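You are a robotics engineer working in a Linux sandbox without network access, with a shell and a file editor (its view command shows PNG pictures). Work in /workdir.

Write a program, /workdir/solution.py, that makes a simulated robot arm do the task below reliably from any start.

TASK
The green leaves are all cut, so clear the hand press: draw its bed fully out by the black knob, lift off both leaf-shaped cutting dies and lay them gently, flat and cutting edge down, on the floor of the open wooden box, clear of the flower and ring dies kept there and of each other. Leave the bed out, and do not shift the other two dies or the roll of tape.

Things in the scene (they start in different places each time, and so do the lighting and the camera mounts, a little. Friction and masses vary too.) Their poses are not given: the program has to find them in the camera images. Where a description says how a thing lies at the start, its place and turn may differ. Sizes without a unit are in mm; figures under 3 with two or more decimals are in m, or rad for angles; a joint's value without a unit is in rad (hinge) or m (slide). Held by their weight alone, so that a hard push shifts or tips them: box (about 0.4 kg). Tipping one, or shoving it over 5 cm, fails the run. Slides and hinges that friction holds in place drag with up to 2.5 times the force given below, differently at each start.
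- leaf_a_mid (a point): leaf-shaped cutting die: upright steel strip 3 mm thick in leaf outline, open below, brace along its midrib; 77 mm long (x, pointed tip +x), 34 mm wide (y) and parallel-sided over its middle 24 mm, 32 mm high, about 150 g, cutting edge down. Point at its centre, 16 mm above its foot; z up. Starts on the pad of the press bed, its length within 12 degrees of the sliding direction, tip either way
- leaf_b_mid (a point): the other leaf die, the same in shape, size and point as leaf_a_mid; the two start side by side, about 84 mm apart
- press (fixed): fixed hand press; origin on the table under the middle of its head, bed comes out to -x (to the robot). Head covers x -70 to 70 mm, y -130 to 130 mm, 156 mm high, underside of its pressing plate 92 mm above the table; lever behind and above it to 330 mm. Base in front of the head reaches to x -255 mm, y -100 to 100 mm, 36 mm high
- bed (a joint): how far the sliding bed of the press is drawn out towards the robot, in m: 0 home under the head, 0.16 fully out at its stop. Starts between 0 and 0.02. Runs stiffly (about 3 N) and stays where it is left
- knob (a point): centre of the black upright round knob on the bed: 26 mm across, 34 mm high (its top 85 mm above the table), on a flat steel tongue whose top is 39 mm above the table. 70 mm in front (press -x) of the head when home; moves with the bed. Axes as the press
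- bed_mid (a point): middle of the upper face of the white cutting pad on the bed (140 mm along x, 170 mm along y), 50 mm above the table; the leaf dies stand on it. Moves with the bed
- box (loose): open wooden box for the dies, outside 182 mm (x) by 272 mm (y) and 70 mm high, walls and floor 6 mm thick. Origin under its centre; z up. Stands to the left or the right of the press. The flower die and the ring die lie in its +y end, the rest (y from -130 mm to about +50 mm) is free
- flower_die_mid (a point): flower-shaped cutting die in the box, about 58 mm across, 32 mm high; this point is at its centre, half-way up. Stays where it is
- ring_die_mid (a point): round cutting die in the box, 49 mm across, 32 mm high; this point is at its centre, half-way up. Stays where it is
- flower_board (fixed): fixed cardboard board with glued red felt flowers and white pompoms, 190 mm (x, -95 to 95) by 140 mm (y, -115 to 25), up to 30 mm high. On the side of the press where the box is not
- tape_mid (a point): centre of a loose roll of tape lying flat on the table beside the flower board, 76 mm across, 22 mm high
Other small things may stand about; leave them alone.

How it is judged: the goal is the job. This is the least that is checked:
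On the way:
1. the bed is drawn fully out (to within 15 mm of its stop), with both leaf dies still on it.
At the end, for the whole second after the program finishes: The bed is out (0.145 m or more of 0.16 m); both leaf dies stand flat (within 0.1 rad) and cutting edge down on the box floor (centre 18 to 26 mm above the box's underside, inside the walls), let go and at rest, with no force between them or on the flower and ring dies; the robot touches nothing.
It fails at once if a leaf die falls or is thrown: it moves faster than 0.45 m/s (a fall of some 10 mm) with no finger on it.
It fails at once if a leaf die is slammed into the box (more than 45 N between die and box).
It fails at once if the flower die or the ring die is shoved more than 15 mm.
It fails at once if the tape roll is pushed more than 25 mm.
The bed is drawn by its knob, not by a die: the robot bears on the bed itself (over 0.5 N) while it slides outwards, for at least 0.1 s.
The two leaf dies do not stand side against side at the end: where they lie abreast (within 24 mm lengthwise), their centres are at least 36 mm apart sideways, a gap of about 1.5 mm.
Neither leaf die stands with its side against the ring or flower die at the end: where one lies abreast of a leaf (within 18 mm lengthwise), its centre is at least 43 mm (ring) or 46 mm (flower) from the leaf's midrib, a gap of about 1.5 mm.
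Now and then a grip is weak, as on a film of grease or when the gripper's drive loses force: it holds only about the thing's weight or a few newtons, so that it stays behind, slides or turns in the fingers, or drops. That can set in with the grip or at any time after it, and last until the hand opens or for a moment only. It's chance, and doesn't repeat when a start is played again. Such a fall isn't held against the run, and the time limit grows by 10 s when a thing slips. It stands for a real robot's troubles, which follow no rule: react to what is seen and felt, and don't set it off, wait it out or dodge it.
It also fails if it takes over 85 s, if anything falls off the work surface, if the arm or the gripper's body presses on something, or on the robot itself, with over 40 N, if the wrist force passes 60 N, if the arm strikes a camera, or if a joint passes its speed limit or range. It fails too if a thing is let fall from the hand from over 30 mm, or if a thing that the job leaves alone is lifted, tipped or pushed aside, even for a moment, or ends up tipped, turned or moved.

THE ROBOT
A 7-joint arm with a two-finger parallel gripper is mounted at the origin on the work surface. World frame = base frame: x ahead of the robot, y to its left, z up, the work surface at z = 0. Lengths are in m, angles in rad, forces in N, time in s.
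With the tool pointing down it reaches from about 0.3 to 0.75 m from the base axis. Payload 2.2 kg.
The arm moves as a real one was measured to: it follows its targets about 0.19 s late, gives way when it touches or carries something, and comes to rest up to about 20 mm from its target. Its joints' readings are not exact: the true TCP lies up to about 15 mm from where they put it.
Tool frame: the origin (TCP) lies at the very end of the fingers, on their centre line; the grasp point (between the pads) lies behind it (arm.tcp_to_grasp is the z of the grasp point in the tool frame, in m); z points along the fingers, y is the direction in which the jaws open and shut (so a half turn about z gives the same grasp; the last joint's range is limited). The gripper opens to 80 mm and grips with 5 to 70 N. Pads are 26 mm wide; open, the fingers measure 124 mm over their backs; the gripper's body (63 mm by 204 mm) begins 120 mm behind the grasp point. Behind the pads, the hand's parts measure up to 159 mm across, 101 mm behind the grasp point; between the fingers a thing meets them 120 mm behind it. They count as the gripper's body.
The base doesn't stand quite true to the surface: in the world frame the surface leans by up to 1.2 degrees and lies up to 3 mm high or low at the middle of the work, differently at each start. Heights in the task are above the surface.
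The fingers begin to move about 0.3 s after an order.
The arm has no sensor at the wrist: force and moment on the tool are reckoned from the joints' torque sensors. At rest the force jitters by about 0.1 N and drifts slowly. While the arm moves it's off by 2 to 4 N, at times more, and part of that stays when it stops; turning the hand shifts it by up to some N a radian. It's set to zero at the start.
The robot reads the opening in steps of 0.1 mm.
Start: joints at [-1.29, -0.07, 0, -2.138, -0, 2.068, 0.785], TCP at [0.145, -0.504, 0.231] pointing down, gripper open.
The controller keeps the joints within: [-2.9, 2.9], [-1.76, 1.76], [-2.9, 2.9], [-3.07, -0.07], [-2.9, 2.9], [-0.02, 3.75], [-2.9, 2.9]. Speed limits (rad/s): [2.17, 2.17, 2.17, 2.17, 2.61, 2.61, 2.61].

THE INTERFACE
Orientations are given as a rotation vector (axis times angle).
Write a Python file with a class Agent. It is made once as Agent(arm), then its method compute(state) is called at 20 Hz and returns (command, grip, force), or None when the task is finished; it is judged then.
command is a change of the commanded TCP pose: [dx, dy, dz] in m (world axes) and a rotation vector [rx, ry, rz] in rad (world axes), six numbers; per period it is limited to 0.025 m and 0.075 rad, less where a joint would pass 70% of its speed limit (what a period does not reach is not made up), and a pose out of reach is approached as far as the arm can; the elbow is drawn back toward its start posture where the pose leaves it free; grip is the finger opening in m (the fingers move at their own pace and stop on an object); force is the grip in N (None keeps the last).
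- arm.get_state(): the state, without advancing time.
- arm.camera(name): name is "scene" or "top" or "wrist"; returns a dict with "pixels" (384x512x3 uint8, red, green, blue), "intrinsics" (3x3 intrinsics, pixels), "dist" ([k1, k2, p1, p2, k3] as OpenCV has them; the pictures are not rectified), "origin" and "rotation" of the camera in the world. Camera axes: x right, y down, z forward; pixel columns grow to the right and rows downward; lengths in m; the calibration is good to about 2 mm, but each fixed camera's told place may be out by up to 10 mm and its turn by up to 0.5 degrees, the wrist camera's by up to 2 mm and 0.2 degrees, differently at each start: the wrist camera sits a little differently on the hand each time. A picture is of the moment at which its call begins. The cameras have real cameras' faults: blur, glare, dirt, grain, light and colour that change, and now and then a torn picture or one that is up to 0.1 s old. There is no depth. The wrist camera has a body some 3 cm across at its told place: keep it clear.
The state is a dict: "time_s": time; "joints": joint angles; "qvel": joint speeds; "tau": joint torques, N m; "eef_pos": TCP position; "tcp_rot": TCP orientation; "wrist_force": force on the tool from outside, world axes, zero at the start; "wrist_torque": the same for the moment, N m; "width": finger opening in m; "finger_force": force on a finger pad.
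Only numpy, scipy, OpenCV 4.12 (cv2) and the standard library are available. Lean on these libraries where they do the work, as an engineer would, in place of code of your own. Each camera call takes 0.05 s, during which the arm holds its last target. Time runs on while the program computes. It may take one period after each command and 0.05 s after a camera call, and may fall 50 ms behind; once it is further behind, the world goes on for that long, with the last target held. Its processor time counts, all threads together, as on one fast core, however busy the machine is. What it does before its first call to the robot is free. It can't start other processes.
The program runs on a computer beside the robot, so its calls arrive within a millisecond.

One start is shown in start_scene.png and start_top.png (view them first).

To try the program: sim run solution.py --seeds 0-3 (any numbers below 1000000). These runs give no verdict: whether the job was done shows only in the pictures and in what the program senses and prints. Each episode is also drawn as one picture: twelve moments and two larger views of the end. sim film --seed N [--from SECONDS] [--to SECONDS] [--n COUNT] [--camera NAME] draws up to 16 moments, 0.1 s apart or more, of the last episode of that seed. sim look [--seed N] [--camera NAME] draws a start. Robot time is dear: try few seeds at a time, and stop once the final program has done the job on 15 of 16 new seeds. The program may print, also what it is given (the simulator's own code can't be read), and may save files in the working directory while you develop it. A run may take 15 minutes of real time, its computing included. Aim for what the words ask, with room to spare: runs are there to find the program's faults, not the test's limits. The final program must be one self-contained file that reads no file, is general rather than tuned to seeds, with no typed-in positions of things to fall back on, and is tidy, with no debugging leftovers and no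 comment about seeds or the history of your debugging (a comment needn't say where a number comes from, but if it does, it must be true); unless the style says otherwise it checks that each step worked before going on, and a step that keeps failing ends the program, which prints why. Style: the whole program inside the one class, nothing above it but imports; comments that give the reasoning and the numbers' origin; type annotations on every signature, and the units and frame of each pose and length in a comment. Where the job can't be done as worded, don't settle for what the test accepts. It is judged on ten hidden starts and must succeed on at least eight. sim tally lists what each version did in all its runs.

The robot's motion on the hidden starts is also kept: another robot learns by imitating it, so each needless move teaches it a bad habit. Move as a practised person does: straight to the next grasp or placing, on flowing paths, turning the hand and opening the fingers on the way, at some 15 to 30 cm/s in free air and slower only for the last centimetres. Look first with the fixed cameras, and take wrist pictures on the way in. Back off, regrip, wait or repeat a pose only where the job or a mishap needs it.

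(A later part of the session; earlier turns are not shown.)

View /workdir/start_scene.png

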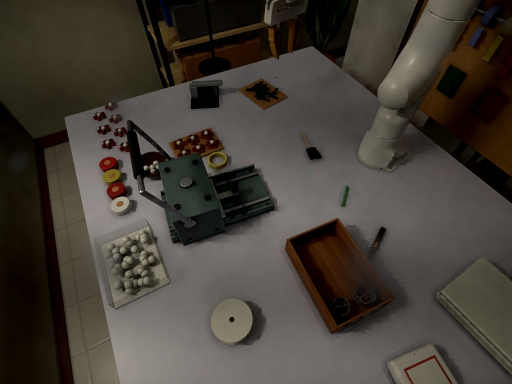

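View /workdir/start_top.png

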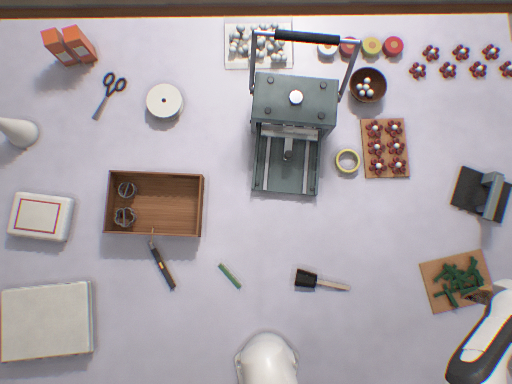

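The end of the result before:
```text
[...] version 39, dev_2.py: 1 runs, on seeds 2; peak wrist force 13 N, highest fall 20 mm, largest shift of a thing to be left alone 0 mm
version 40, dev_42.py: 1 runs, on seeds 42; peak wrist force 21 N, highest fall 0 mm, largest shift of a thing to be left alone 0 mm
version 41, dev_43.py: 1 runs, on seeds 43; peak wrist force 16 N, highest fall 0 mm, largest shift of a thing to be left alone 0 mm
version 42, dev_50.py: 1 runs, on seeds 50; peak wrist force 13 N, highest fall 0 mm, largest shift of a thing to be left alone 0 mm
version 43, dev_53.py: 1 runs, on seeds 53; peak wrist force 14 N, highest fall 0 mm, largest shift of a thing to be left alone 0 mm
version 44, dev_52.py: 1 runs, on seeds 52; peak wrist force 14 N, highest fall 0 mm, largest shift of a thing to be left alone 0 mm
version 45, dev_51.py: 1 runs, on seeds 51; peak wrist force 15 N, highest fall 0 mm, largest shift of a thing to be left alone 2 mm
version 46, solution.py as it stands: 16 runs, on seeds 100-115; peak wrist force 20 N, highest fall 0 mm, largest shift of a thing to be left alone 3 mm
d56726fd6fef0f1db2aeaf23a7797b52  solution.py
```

```bash
cd /workdir && sim tally --help; sim film --help; sim film --seed 51 --from 0 --to 30 --n 2 --camera scene; cat show.py | head -40; cat devtail.py
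```

```text
usage: sim tally [-h] [program]

positional arguments:
  program

options:
  -h, --help  show this help message and exit
usage: sim film [-h] [--seed SEED] [--from START] [--to STOP] [--n N]
                [--camera CAMERA]

options:
  -h, --help       show this help message and exit
  --seed SEED
  --from START
  --to STOP
  --n N
  --camera CAMERA
picture: /workdir/pics/part_3_51.png
import pickle,numpy as np,cv2,sys
from solution import Agent
np.set_printoptions(precision=1,suppress=True,linewidth=220)
A=Agent.__new__(Agent)
def overlay(pics,fits,k,gam=.7,sc=1):
    c=pics[k][2];im=cv2.undistort(c['pixels'],c['intrinsics'],c['dist'])[:,:,::-1]
    im=(255*(cv2.resize(im,None,fx=sc,fy=sc,interpolation=cv2.INTER_CUBIC)/255)**gam).astype('u1').copy();y=28
    cv2.putText(im,'%d t=%.2f'%(k,pics[k][1]['time_s']),(3,12),0,.45,(0,255,255))
    for f in fits:
        if f[0]==k:
            v=type('V',(),dict(origin=f[8],matrix=f[9]))
            for u in A._project(v,A._world(f[4],f[2][:,:3])):
                if 0<=u[0]<511 and 0<=u[1]<383 and f[7][int(u[1]),int(u[0])]: im[int(u[1]*sc+sc/2),int(u[0]*sc+sc/2)]=(0,0,255) 
            cv2.putText(im,'%s %.2f'%(f[1][1:],f[5]),(3,y),0,.45,(0,255,0));y+=14
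    return im
def sheet(ims,n=4,f='w.png'):
    ims=list(ims)
    while len(ims)%n: ims.append(ims[0]*0)
    cv2.imwrite(f,np.vstack([np.hstack(ims[i:i+n]) for i in range(0,len(ims),n)]))
if __name__=='__main__':
    log,pics,fits=pickle.load(open('data/r%s.pkl'%sys.argv[1],'rb'));mode=sys.argv[2]
    t0,t1=(float(sys.argv[3]),float(sys.argv[4])) if len(sys.argv)>3 else (0,999)
    if 'l' in mode or 'L' in mode:
      for s,ref,goal,trim,op,nm,dt,tr in log[::(1 if 'L' in mode else 3)]:
        if t0<=s['time_s']<=t1: print('%.2f'%s['time_s'],s['eef_pos']*1e3,'e',(ref[:3]-s['eef_pos'])*1e3,'tr',trim[:3]*1e3,'F',s['wrist_force'],'%.0f %.1f %.1f'%(op*1e3,s['width']*1e3,s['finger_force']),nm[-34:])
    if 'f' in mode:
      for f in fits:
        if t0<=pics[f[0]][1]['time_s']<=t1: print(f[0],'%.2f'%pics[f[0]][1]['time_s'],f[1],f[4]*1e3,'%.2f'%f[5],'trav %.0f'%(f[6]*1e3))
      print('slow',[(round(l[0]['time_s'],2),round(l[6],3)) for l in log if l[6]>0.06])
    sheet([overlay(pics,fits,k) for k in range(len(pics)) if t0<=pics[k][1]['time_s']<=t1][:24])


import pickle as _pk, time as _tm, sys as _sys, os as _os, traceback as _tb
_Real = Agent
class _Arm:
    def __init__(s, arm): s.arm=arm; s.pics=[]; s.tcp_to_grasp=arm.tcp_to_grasp
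    def get_state(s): return s.arm.get_state()
    def camera(s,n):
        st=s.arm.get_state(); c=s.arm.camera(n); s.pics.append((n,st,c)); return c
class Agent(_Real):
    def __init__(s, arm):
        s.log=[]; s.fits=[]; super().__init__(_Arm(arm))
    def _view(s,n):
        v=super()._view(n); v.k=len(s.arm.pics)-1; return v
    def _refine(s,view,model,mix,guess,spread):
        r=super()._refine(view,model,mix,guess,spread)
        s.fits.append((view.k,_sys._getframe(1).f_code.co_name,model,guess,r[0].copy(),r[1],s.travel,view.mask.copy(),view.origin,view.matrix)); return r
    def compute(s,state):
        t=_tm.process_time()
        try: r=super().compute(state)
        except Exception: _tb.print_exc(file=_sys.stdout); r=None
        g=s.script;names=[]
        while g is not None and g.gi_frame is not None: names.append(g.gi_code.co_name); g=g.gi_yieldfrom
        s.log.append((state,s._reference(state['time_s']-0.16),s.goal.copy(),s.trim.copy(),s.opening,'/'.join(names[1:]),_tm.process_time()-t,s.travel))
        if r is None or len(s.log)%200==0:
            if r is None:
                for n in('top','scene','wrist'): s.arm.camera(n)
            _pk.dump((s.log,s.arm.pics,s.fits),open('data/last_%s.pkl'%_TAG,'wb'))
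        return r
```

```bash
cd /workdir && python3 -c "
import cv2;print(cv2.imread('pics/part_3_51.png').shape)"; for s in $(seq 100 115); do echo $s; done | xargs -P4 -I{} sh -c 'for c in scene top; do p=$(sim film --seed {} --from 0 --to 30 --n 2 --camera $c | sed "s/picture: //"); cp $p val/{}_$c.png; done'; ls val
```

View /workdir/pics/part_3_51.png

```text
(450, 1200, 3)
100.txt
100_scene.png
100_top.png
101.txt
101_scene.png
101_top.png
102.txt
102_scene.png
102_top.png
103.txt
103_scene.png
103_top.png
104.txt
104_scene.png
104_top.png
105.txt
105_scene.png
105_top.png
106.txt
106_scene.png
106_top.png
107.txt
107_scene.png
107_top.png
108.txt
108_scene.png
108_top.png
109.txt
109_scene.png
109_top.png
110.txt
110_scene.png
110_top.png
111.txt
111_scene.png
111_top.png
112.txt
112_scene.png
112_top.png
113.txt
113_scene.png
113_top.png
114.txt
114_scene.png
114_top.png
115.txt
115_scene.png
115_top.png
```

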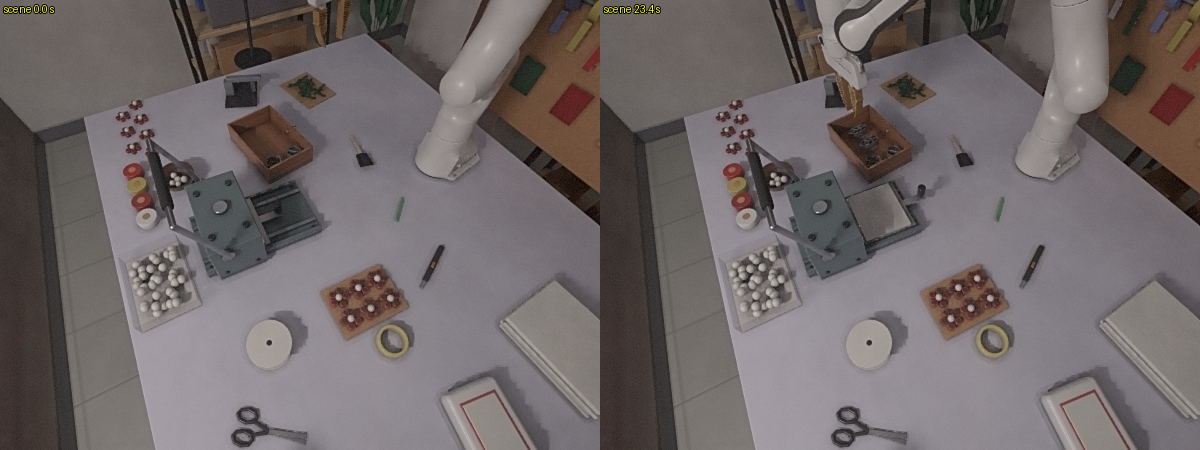

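```bash
cd /workdir && cp pics/part_3_51.png val/51_scene.png && cat > dif.py <<'E'
import sys,cv2,numpy as np
from show import sheet
ims=[]
for s in sys.argv[2:]:
    im=np.log(cv2.GaussianBlur(cv2.imread(f'val/{s}_{sys.argv[1]}.png').astype('f4'),(0,0),.7)+10)
    d=im[:,600:]-im[:,:600]; d-=np.median(d,(0,1))
    o=(128+d*400).clip(0,255).astype('u1')[30:380,80:520].copy()
    cv2.putText(o,s,(5,25),0,.8,(0,255,255),2); ims.append(o)
sheet(ims,4,'d.png')
E
python3 dif.py scene 51 $(seq 100 114)
```

View /workdir/d.png

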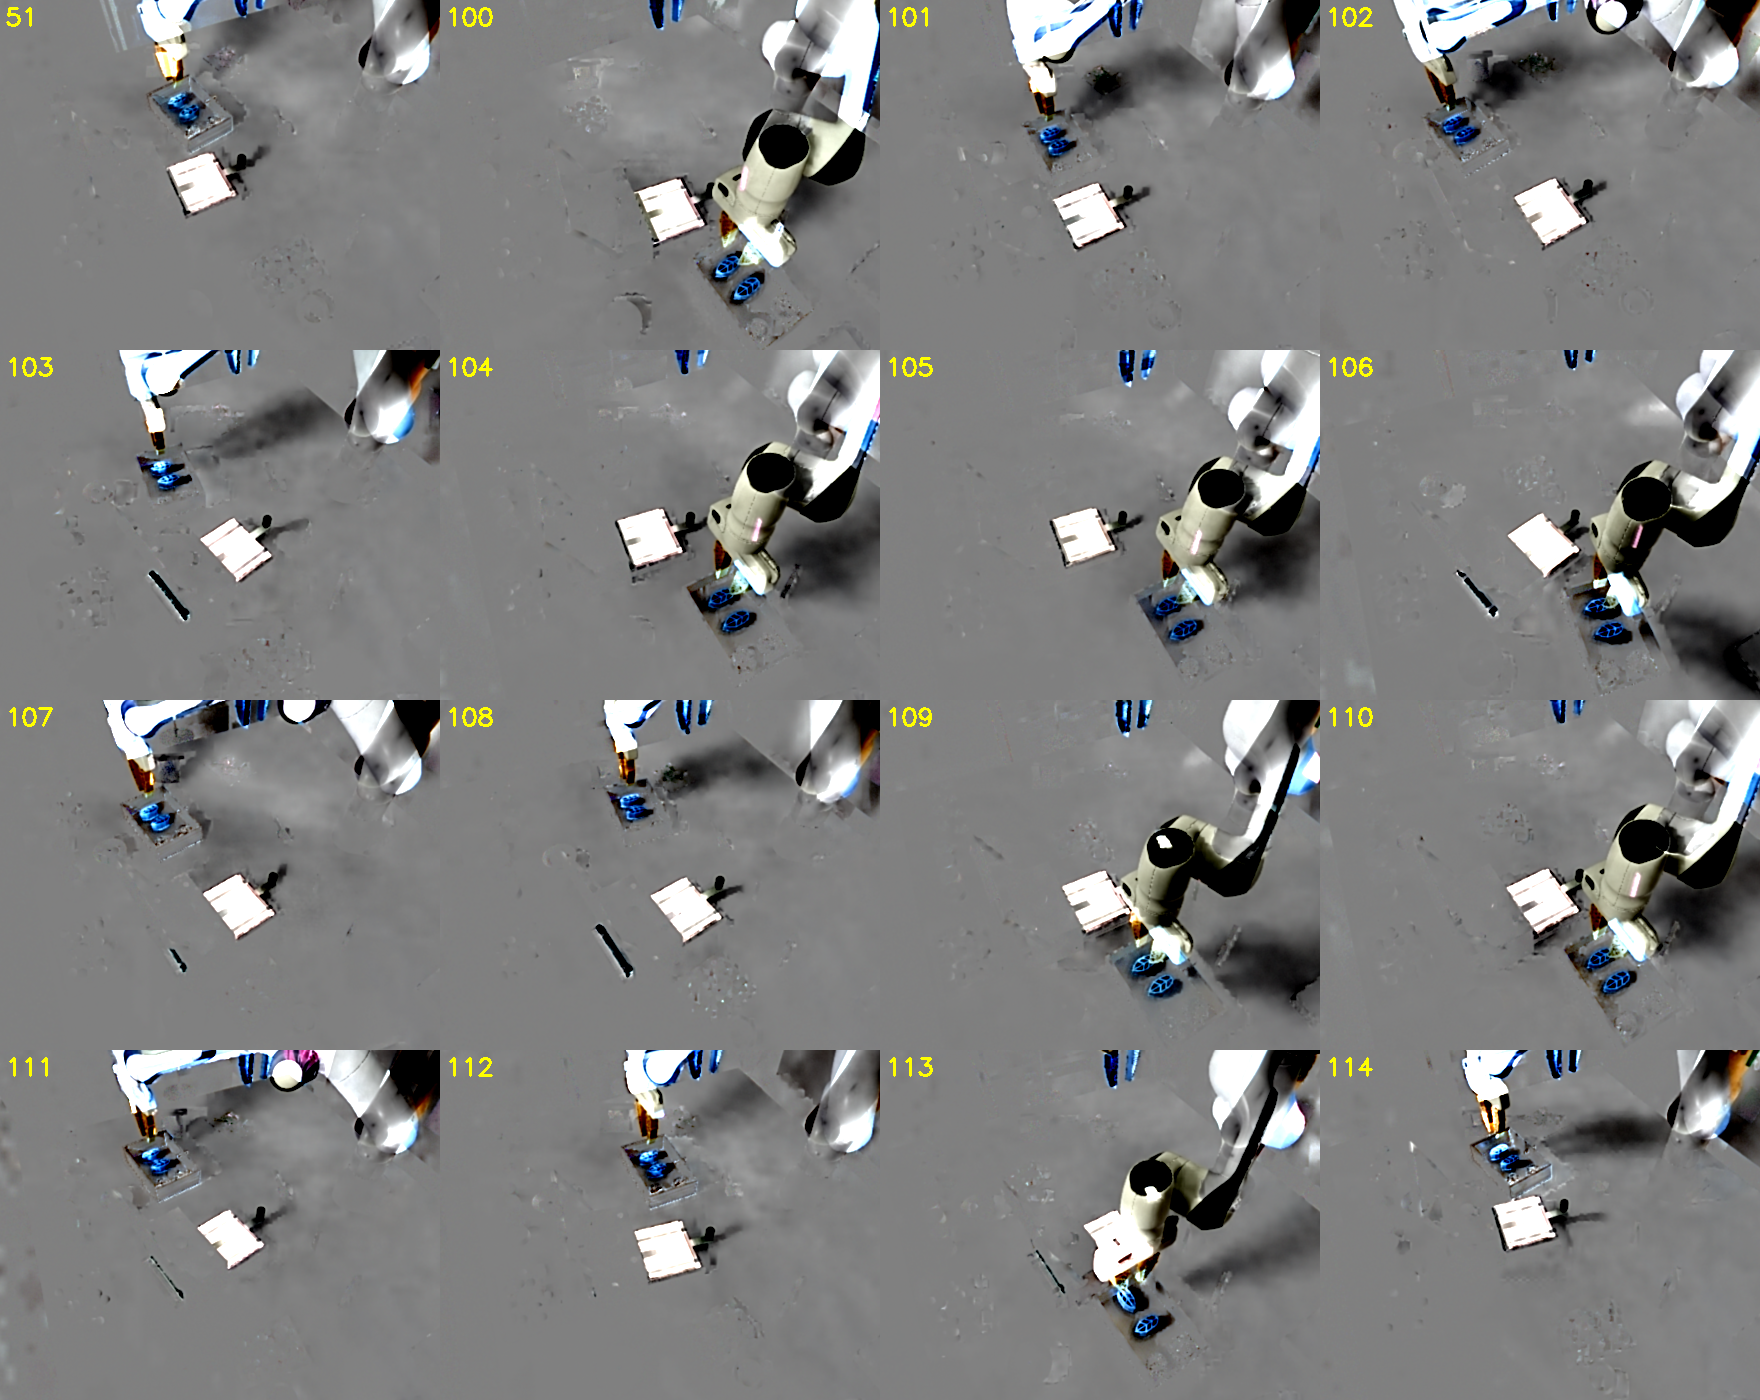

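```bash
cd /workdir && python3 show.py 51 L 12.3 15.2 | cut -c1-170; echo; python3 show.py 51 L 20.5 23 | cut -c1-170
```

```text
12.30 [ 490.6 -343.1   20.8] e [-2.1  2.1  1.6] tr [ 7.3 -0.7  0.4] F [0.9 0.4 0.9] 0 32.5 19.9 _move_leaf/_while_held
12.35 [ 491.  -343.2   20.2] e [-2.5  2.3  0.6] tr [ 7.  -0.4  0.4] F [0.6 0.6 1.1] 0 32.5 19.9 _move_leaf/_while_held
12.40 [ 491.3 -343.2   19.5] e [-2.7  2.3 -0.2] tr [ 6.7 -0.1  0.3] F [0.7 0.6 1.5] 0 32.5 19.9 _move_leaf/_while_held
12.45 [ 491.5 -343.2   18.9] e [-3.   2.2 -1.1] tr [6.3 0.1 0.2] F [-0.2  1.1  4.9] 0 32.5 20.0 _move_leaf/_while_held
12.50 [ 491.8 -343.2   18.9] e [-3.2  2.2 -7.3] tr [5.1 0.1 0.1] F [-0.  1.  5.] 48 32.5 20.0 _move_leaf/_release/_wait
12.55 [ 492.  -343.3   18.8] e [-3.4  2.3 -7.3] tr [4.  0.1 0.1] F [-0.3  0.9  5.8] 48 32.5 20.0 _move_leaf/_release/_wait
12.60 [ 492.1 -343.3   18.8] e [-3.6  2.4 -7.2] tr [3.2 0.1 0.1] F [-0.8  1.3  7.1] 48 32.5 20.0 _move_leaf/_release/_wait
12.65 [ 492.1 -343.4   18.8] e [-3.6  2.4 -7.2] tr [2.6 0.1 0.1] F [-0.5  1.3  6.9] 48 32.5 20.0 _move_leaf/_release/_wait
12.70 [ 492.1 -343.4   18.8] e [-3.4  2.3 -6.9] tr [2.1 0.  0.1] F [-0.5  1.2  6.9] 48 32.5 20.0 _move_leaf/_release/_wait
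12.75 [ 492.1 -343.4   18.8] e [-2.9  1.9 -5.7] tr [1.7 0.  0. ] F [-0.5  1.2  6.7] 48 32.5 20.0 _move_leaf/_release/_wait
12.80 [ 492.1 -343.4   18.8] e [-2.1  1.4 -4. ] tr [1.3 0.  0. ] F [-0.6  1.1  5.8] 48 32.5 20.0 _move_leaf/_release
12.85 [ 492.1 -343.4   18.8] e [-1.3  0.8 -2.1] tr [1.1 0.  0. ] F [0.5 0.5 2.1] 48 34.9 0.1 _move_leaf/_release
12.90 [ 492.1 -343.4   18.8] e [-0.6  0.4 -0.6] tr [ 1.   0.1 -0. ] F [0.4 0.5 1.3] 48 38.8 0.0 _move_leaf/_release
12.95 [ 492.1 -343.4   18.8] e [-0.3  0.2  0.1] tr [1.  0.1 0. ] F [0.2 0.8 1.3] 48 43.5 0.0 _move_leaf/_release
13.00 [ 492.1 -343.4   18.8] e [-0.3  0.2  0.1] tr [0.9 0.1 0. ] F [0.3 0.7 1.6] 48 46.4 0.0 _move_leaf/_release
13.05 [ 492.1 -343.4   18.8] e [-0.3  0.2  0.1] tr [0.9 0.1 0. ] F [0.2 0.8 1.3] 48 47.5 0.0 _move_leaf/_release
13.10 [ 492.1 -343.4   18.8] e [-0.3  0.2  0.6] tr [0.8 0.1 0. ] F [0.3 0.8 1.3] 48 47.8 0.0 _move_leaf/_release
13.15 [ 492.2 -343.4   18.9] e [-0.5  0.2  2.7] tr [0.8 0.2 0.1] F [0.3 1.1 0.9] 48 47.9 0.0 _move_leaf/_release
13.20 [ 492.7 -343.7   19.6] e [-1.   0.5  5.7] tr [0.7 0.2 0.1] F [-0.6  1.  -0.2] 48 48.0 0.0 _move_leaf/_release
13.25 [ 493.5 -344.1   21.5] e [-1.8  0.9  9.1] tr [0.4 0.3 0.2] F [-0.3  1.3 -0.7] 48 48.0 0.0 _move_leaf/_release
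13.30 [ 494.2 -344.4   24.9] e [-2.5  1.2 12.2] tr [0.1 0.5 0.2] F [-0.2  1.4 -1.2] 48 48.0 0.0 _move_leaf/_release
13.35 [ 494.9 -344.4   30.1] e [-3.1  1.2 14.7] tr [-0.3  0.6  0.2] F [ 0.1  1.4 -1.1] 48 48.0 0.0 _move_leaf/_release
13.40 [ 495.6 -344.4   36.9] e [-3.8  1.2 16.2] tr [-0.8  0.8  0.3] F [-0.1  1.9 -2.2] 48 48.0 0.0 _move_leaf/_approach
13.50 [ 496.8 -344.4   54.7] e [-5.1  1.2 16.6] tr [-1.4  0.9  0.3] F [ 1.   1.4 -0.5] 48 48.0 0.0 _move_leaf/_approach
13.55 [ 497.4 -344.5   64.2] e [-5.6  1.3 16.4] tr [-1.8  1.   0.3] F [ 0.3  0.8 -1.1] 48 48.0 0.0 _move_leaf/_approach
13.60 [ 497.4 -344.3   73.5] e [-5.6  1.1 15.8] tr [-1.9  1.   0.4] F [-0.3  1.  -0.8] 48 48.0 0.0 _move_leaf/_approach
13.65 [ 497.2 -343.8   83. ] e [-5.3  0.9 14.5] tr [-1.9  0.9  0.5] F [0.1 0.8 0.3] 48 48.0 0.0 _move_leaf/_approach
13.70 [ 497.2 -342.8   92.2] e [-4.8  1.5 12.5] tr [-1.8  0.9  0.6] F [-0.7  0.2  1.3] 48 48.0 0.0 _move_leaf/_approach
13.75 [ 497.5 -340.9  100.5] e [-4.1  2.4 10.3] tr [-1.7  0.9  0.6] F [-0.2 -0.5  0.8] 48 48.0 0.0 _move_leaf/_approach
13.80 [ 498.3 -338.2  107.6] e [-3.6  3.5  8. ] tr [-1.6  0.8  0.7] F [-1.1 -0.4  0.9] 48 48.0 0.0 _move_leaf/_approach
13.85 [ 499.9 -334.7  113.2] e [-3.5  5.   5.5] tr [-1.4  0.8  0.6] F [-0.7  0.7  1.3] 48 48.0 0.0 _move_leaf/_approach
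13.90 [ 502.2 -330.2  117.1] e [-3.8  6.5  3.1] tr [-1.3  0.8  0.6] F [-0.6 -0.2  1.7] 48 48.0 0.0 _move_leaf/_approach
13.95 [ 505.  -324.4  119.3] e [-4.3  7.9  1.1] tr [-1.2  0.7  0.5] F [-0.3 -0.4  2.2] 48 48.0 0.0 _move_leaf/_approach
14.00 [ 508.  -317.2  119.9] e [-4.5  8.9  0.5] tr [-1.1  0.7  0.5] F [-0.5 -0.8  3. ] 48 48.0 0.0 _move_leaf/_approach
14.05 [ 511.1 -308.4  119.4] e [-4.5  9.1  1. ] tr [-1.   0.7  0.4] F [-0.7 -0.1  1.4] 48 48.0 0.0 _move_leaf/_approach
14.10 [ 514.3 -298.3  118.3] e [-4.4  8.9  2.1] tr [-0.9  0.6  0.4] F [-0.6 -0.8  1.7] 48 48.0 0.0 _move_leaf/_approach
14.15 [ 517.7 -287.   117. ] e [-4.2  8.4  3.4] tr [-0.8  0.6  0.4] F [-0.5 -0.7  1.3] 48 48.0 0.0 _move_leaf/_approach
14.20 [ 521.5 -274.9  115.9] e [-4.1  7.8  4.5] tr [-0.8  0.5  0.4] F [ 0.3 -1.4  1.7] 48 48.0 0.0 _move_leaf/_approach
14.25 [ 525.5 -262.1  115.1] e [-4.   7.1  5.3] tr [-0.7  0.5  0.3] F [-0.3 -1.   1.8] 48 48.0 0.0 _move_leaf/_approach
14.30 [ 529.7 -248.8  114.7] e [-3.9  6.5  5.8] tr [-0.6  0.5  0.3] F [-0.5 -0.3  1. ] 48 48.0 0.0 _move_leaf/_approach
14.35 [ 534.1 -235.1  114.5] e [-3.8  6.   5.9] tr [-0.6  0.4  0.3] F [-0.7 -0.4  1.4] 48 48.0 0.0 _move_leaf/_approach
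14.40 [ 538.5 -221.   114.6] e [-3.7  5.5  5.8] tr [-0.5  0.4  0.3] F [-1.  -0.2  1.4] 48 48.0 0.0 _move_leaf/_approach
14.45 [ 543.  -206.8  114.9] e [-3.5  5.   5.5] tr [-0.5  0.4  0.3] F [-0.2 -0.3  0.9] 48 48.0 0.0 _move_leaf/_approach
14.50 [ 547.4 -192.3  115.2] e [-3.3  4.6  5.2] tr [-0.4  0.4  0.3] F [ 0.1 -1.5  0.8] 56 48.0 0.0 _move_leaf/_approach
14.55 [ 551.9 -177.8  115.6] e [-3.   4.3  4.8] tr [-0.4  0.4  0.2] F [-0.9 -1.9  1. ] 56 48.0 0.0 _move_leaf/_approach
14.60 [ 556.3 -163.4  115.9] e [-2.7  3.9  4.5] tr [-0.4  0.3  0.2] F [ 0.5 -0.   2.3] 56 48.0 0.0 _move_leaf/_approach
14.65 [ 560.4 -149.   116.1] e [-2.   3.5  4.3] tr [-0.3  0.3  0.2] F [0.8 0.6 3.3] 56 48.0 0.0 _move_leaf/_approach
14.70 [ 564.1 -134.7  116.2] e [-1.   3.   4.2] tr [-0.3  0.3  0.2] F [ 1.5 -0.1  1.9] 56 48.0 0.0 _move_leaf/_approach
14.75 [ 567.3 -120.7  116.3] e [0.3 2.5 4.1] tr [-0.3  0.3  0.2] F [-0.2  0.   1.2] 56 48.0 0.0 _move_leaf/_approach
14.80 [ 570.  -107.1  116.4] e [2. 2. 4.] tr [-0.2  0.3  0.2] F [ 0.7 -0.5  0.6] 56 48.0 0.0 _move_leaf/_approach
14.90 [575.2 -81.9 117.3] e [5.1 1.3 3.1] tr [-0.2  0.3  0.2] F [0.6 0.2 1. ] 56 53.6 0.0 _move_leaf/_approach
14.95 [577.4 -71.2 118. ] e [6.7 2.1 2.4] tr [-0.1  0.3  0.2] F [ 0.8 -0.3  0.5] 56 55.2 0.0 _move_leaf/_approach
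15.00 [579.9 -61.6 118.9] e [7.8 3.  1.5] tr [-0.   0.3  0.2] F [-0.  -1.2  1.6] 56 55.8 0.0 _move_leaf/_approach
15.10 [585.9 -43.  120.6] e [ 8.1  3.  -0.2] tr [0.1 0.4 0.2] F [1.6 0.5 1.7] 56 56.0 0.0 _move_leaf/_approach
15.15 [588.6 -34.9 121. ] e [ 8.   2.9 -0.6] tr [0.2 0.4 0.1] F [0.8 0.4 0.9] 56 56.0 0.0 _move_leaf/_grip/_wait
15.20 [591.2 -27.9 121.1] e [ 7.8  2.8 -0.7] tr [0.4 0.5 0.1] F [0.2 0.1 1.1] 56 56.0 0.0 _move_leaf/_grip/_wait

20.50 [ 502.1 -417.5   20.1] e [ -3.8   2.6 -12.6] tr [ 4.7 -0.8 -0.3] F [-3.2  1.8  6.7] 48 32.6 20.0 _move_leaf/_release/_wait
20.55 [ 502.3 -417.5   20.1] e [ -3.9   2.6 -12.5] tr [ 3.7 -0.6 -0.2] F [-3.4  2.1  7.9] 48 32.6 20.0 _move_leaf/_release/_wait
20.60 [ 502.3 -417.5   20.1] e [ -3.9   2.6 -12.5] tr [ 3.  -0.5 -0.2] F [-3.1  2.2  7.7] 48 32.6 20.0 _move_leaf/_release/_wait
20.65 [ 502.3 -417.5   20.1] e [ -3.8   2.5 -12. ] tr [ 2.4 -0.4 -0.1] F [-3.1  2.2  7.8] 48 32.6 20.0 _move_leaf/_release/_wait
20.70 [ 502.3 -417.5   20.1] e [ -3.2   2.1 -10. ] tr [ 1.9 -0.3 -0.1] F [-3.2  2.   6.4] 48 32.6 20.0 _move_leaf/_release/_wait
20.75 [ 502.3 -417.6   20.2] e [-2.4  1.5 -7. ] tr [ 1.5 -0.3 -0.1] F [-3.2  1.9  5.4] 48 32.6 20.0 _move_leaf/_release
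20.80 [ 502.4 -417.6   20.3] e [-1.5  1.  -3.8] tr [ 1.2 -0.2 -0.1] F [-1.4  1.   0.4] 48 34.9 0.1 _move_leaf/_release
20.85 [ 502.5 -417.5   20.2] e [-0.9  0.3 -1.2] tr [ 1.1 -0.2 -0.1] F [-2.1  1.1 -0.2] 48 38.8 0.0 _move_leaf/_release
20.90 [ 502.6 -417.    20. ] e [-0.6 -0.4  0.1] tr [ 1.1 -0.2 -0.1] F [-3.2  3.6  1.8] 48 43.5 1.6 _move_leaf/_release
20.95 [ 503.1 -416.3   20. ] e [-1.1 -1.1  0.2] tr [ 0.9 -0.4 -0.1] F [-2.5  1.9  1.3] 48 46.4 0.8 _move_leaf/_release
21.00 [ 503.4 -415.9   20. ] e [-1.5 -1.5  0.3] tr [ 0.7 -0.6 -0.1] F [-2.7  1.4  1.4] 48 47.4 0.8 _move_leaf/_release
21.05 [ 503.6 -415.7   19.9] e [-1.6 -1.7  0.8] tr [ 0.5 -0.8 -0. ] F [-2.7  1.5  1.5] 48 47.8 0.9 _move_leaf/_release
21.10 [ 503.6 -415.7   20. ] e [-1.7 -1.8  2.9] tr [ 0.3 -1.   0. ] F [-2.6  1.6  0.9] 48 47.9 0.9 _move_leaf/_release
21.15 [ 503.7 -415.7   20.5] e [-1.7 -1.8  6.1] tr [ 0.1 -1.2  0.1] F [-1.8  1.1 -0.5] 48 47.9 0.4 _move_leaf/_release
21.20 [ 504.1 -416.    22.3] e [-2.1 -1.4  9.6] tr [-0.2 -1.4  0.1] F [-1.2  0.7 -1.9] 48 48.0 0.1 _move_leaf/_release
21.25 [ 504.8 -416.8   25.7] e [-2.8 -0.6 12.7] tr [-0.5 -1.5  0.2] F [-1.   0.7 -2.1] 48 48.0 0.0 _move_leaf/_release
21.30 [ 505.5 -417.7   31.1] e [-3.5  0.2 15. ] tr [-0.9 -1.4  0.2] F [-0.3  0.9 -2.2] 48 48.0 0.0 _move_leaf/_release
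21.35 [ 506.1 -418.5   38.2] e [-4.1  1.1 16.3] tr [-1.5 -1.2  0.2] F [ 0.1  1.3 -2.1] 48 48.0 0.0 _settle/_wait
21.45 [ 507.  -419.8   56.4] e [-5.   2.4 16.3] tr [-2.2 -0.9  0.3] F [-0.5  2.  -1.3] 48 48.0 0.0 _settle/_wait
21.50 [ 507.4 -420.3   65.9] e [-5.4  2.9 16. ] tr [-2.8 -0.6  0.3] F [-1.   2.1 -1.7] 48 48.0 0.0 _settle/_wait
21.55 [ 507.3 -420.4   75.4] e [-5.3  3.  15.4] tr [-3.5 -0.2  0.4] F [-1.1  0.9 -2.4] 48 48.0 0.0 _settle/_wait
21.60 [ 506.9 -420.2   84.9] e [-4.9  2.8 14. ] tr [-4.1  0.2  0.5] F [-0.6  1.2 -1.6] 48 48.0 0.0 _settle/_wait
21.65 [ 506.5 -420.    94.1] e [-4.5  2.6 12. ] tr [-4.7  0.5  0.7] F [ 0.6  1.3 -0.7] 48 48.0 0.0 _settle/_wait
21.70 [ 505.9 -419.7  102.5] e [-4.   2.3  9.8] tr [-5.2  0.8  1.2] F [1.1 1.8 1.1] 48 48.0 0.0 _settle/_wait
21.75 [ 505.3 -419.4  109.4] e [-3.3  1.9  7.5] tr [-5.6  1.   2. ] F [1.2 1.8 1.4] 48 48.0 0.0 _settle/_wait
21.80 [ 504.5 -418.9  114.8] e [-2.6  1.5  5.4] tr [-5.9  1.2  2.7] F [1.1 1.8 1.7] 48 48.0 0.0 _settle/_wait
21.85 [ 503.9 -418.6  118.5] e [-1.9  1.2  3.2] tr [-6.1  1.4  3.2] F [0.6 2.3 0.9] 48 48.0 0.0 _settle/_wait
21.90 [ 503.3 -418.4  120.7] e [-1.3  1.   1.2] tr [-6.3  1.5  3.3] F [1.  3.1 0.4] 48 48.0 0.0 _settle/_wait
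21.95 [ 502.8 -418.2  121.6] e [-0.8  0.8  0.3] tr [-6.3  1.5  3.3] F [1.2 2.8 0.4] 48 48.0 0.0
```

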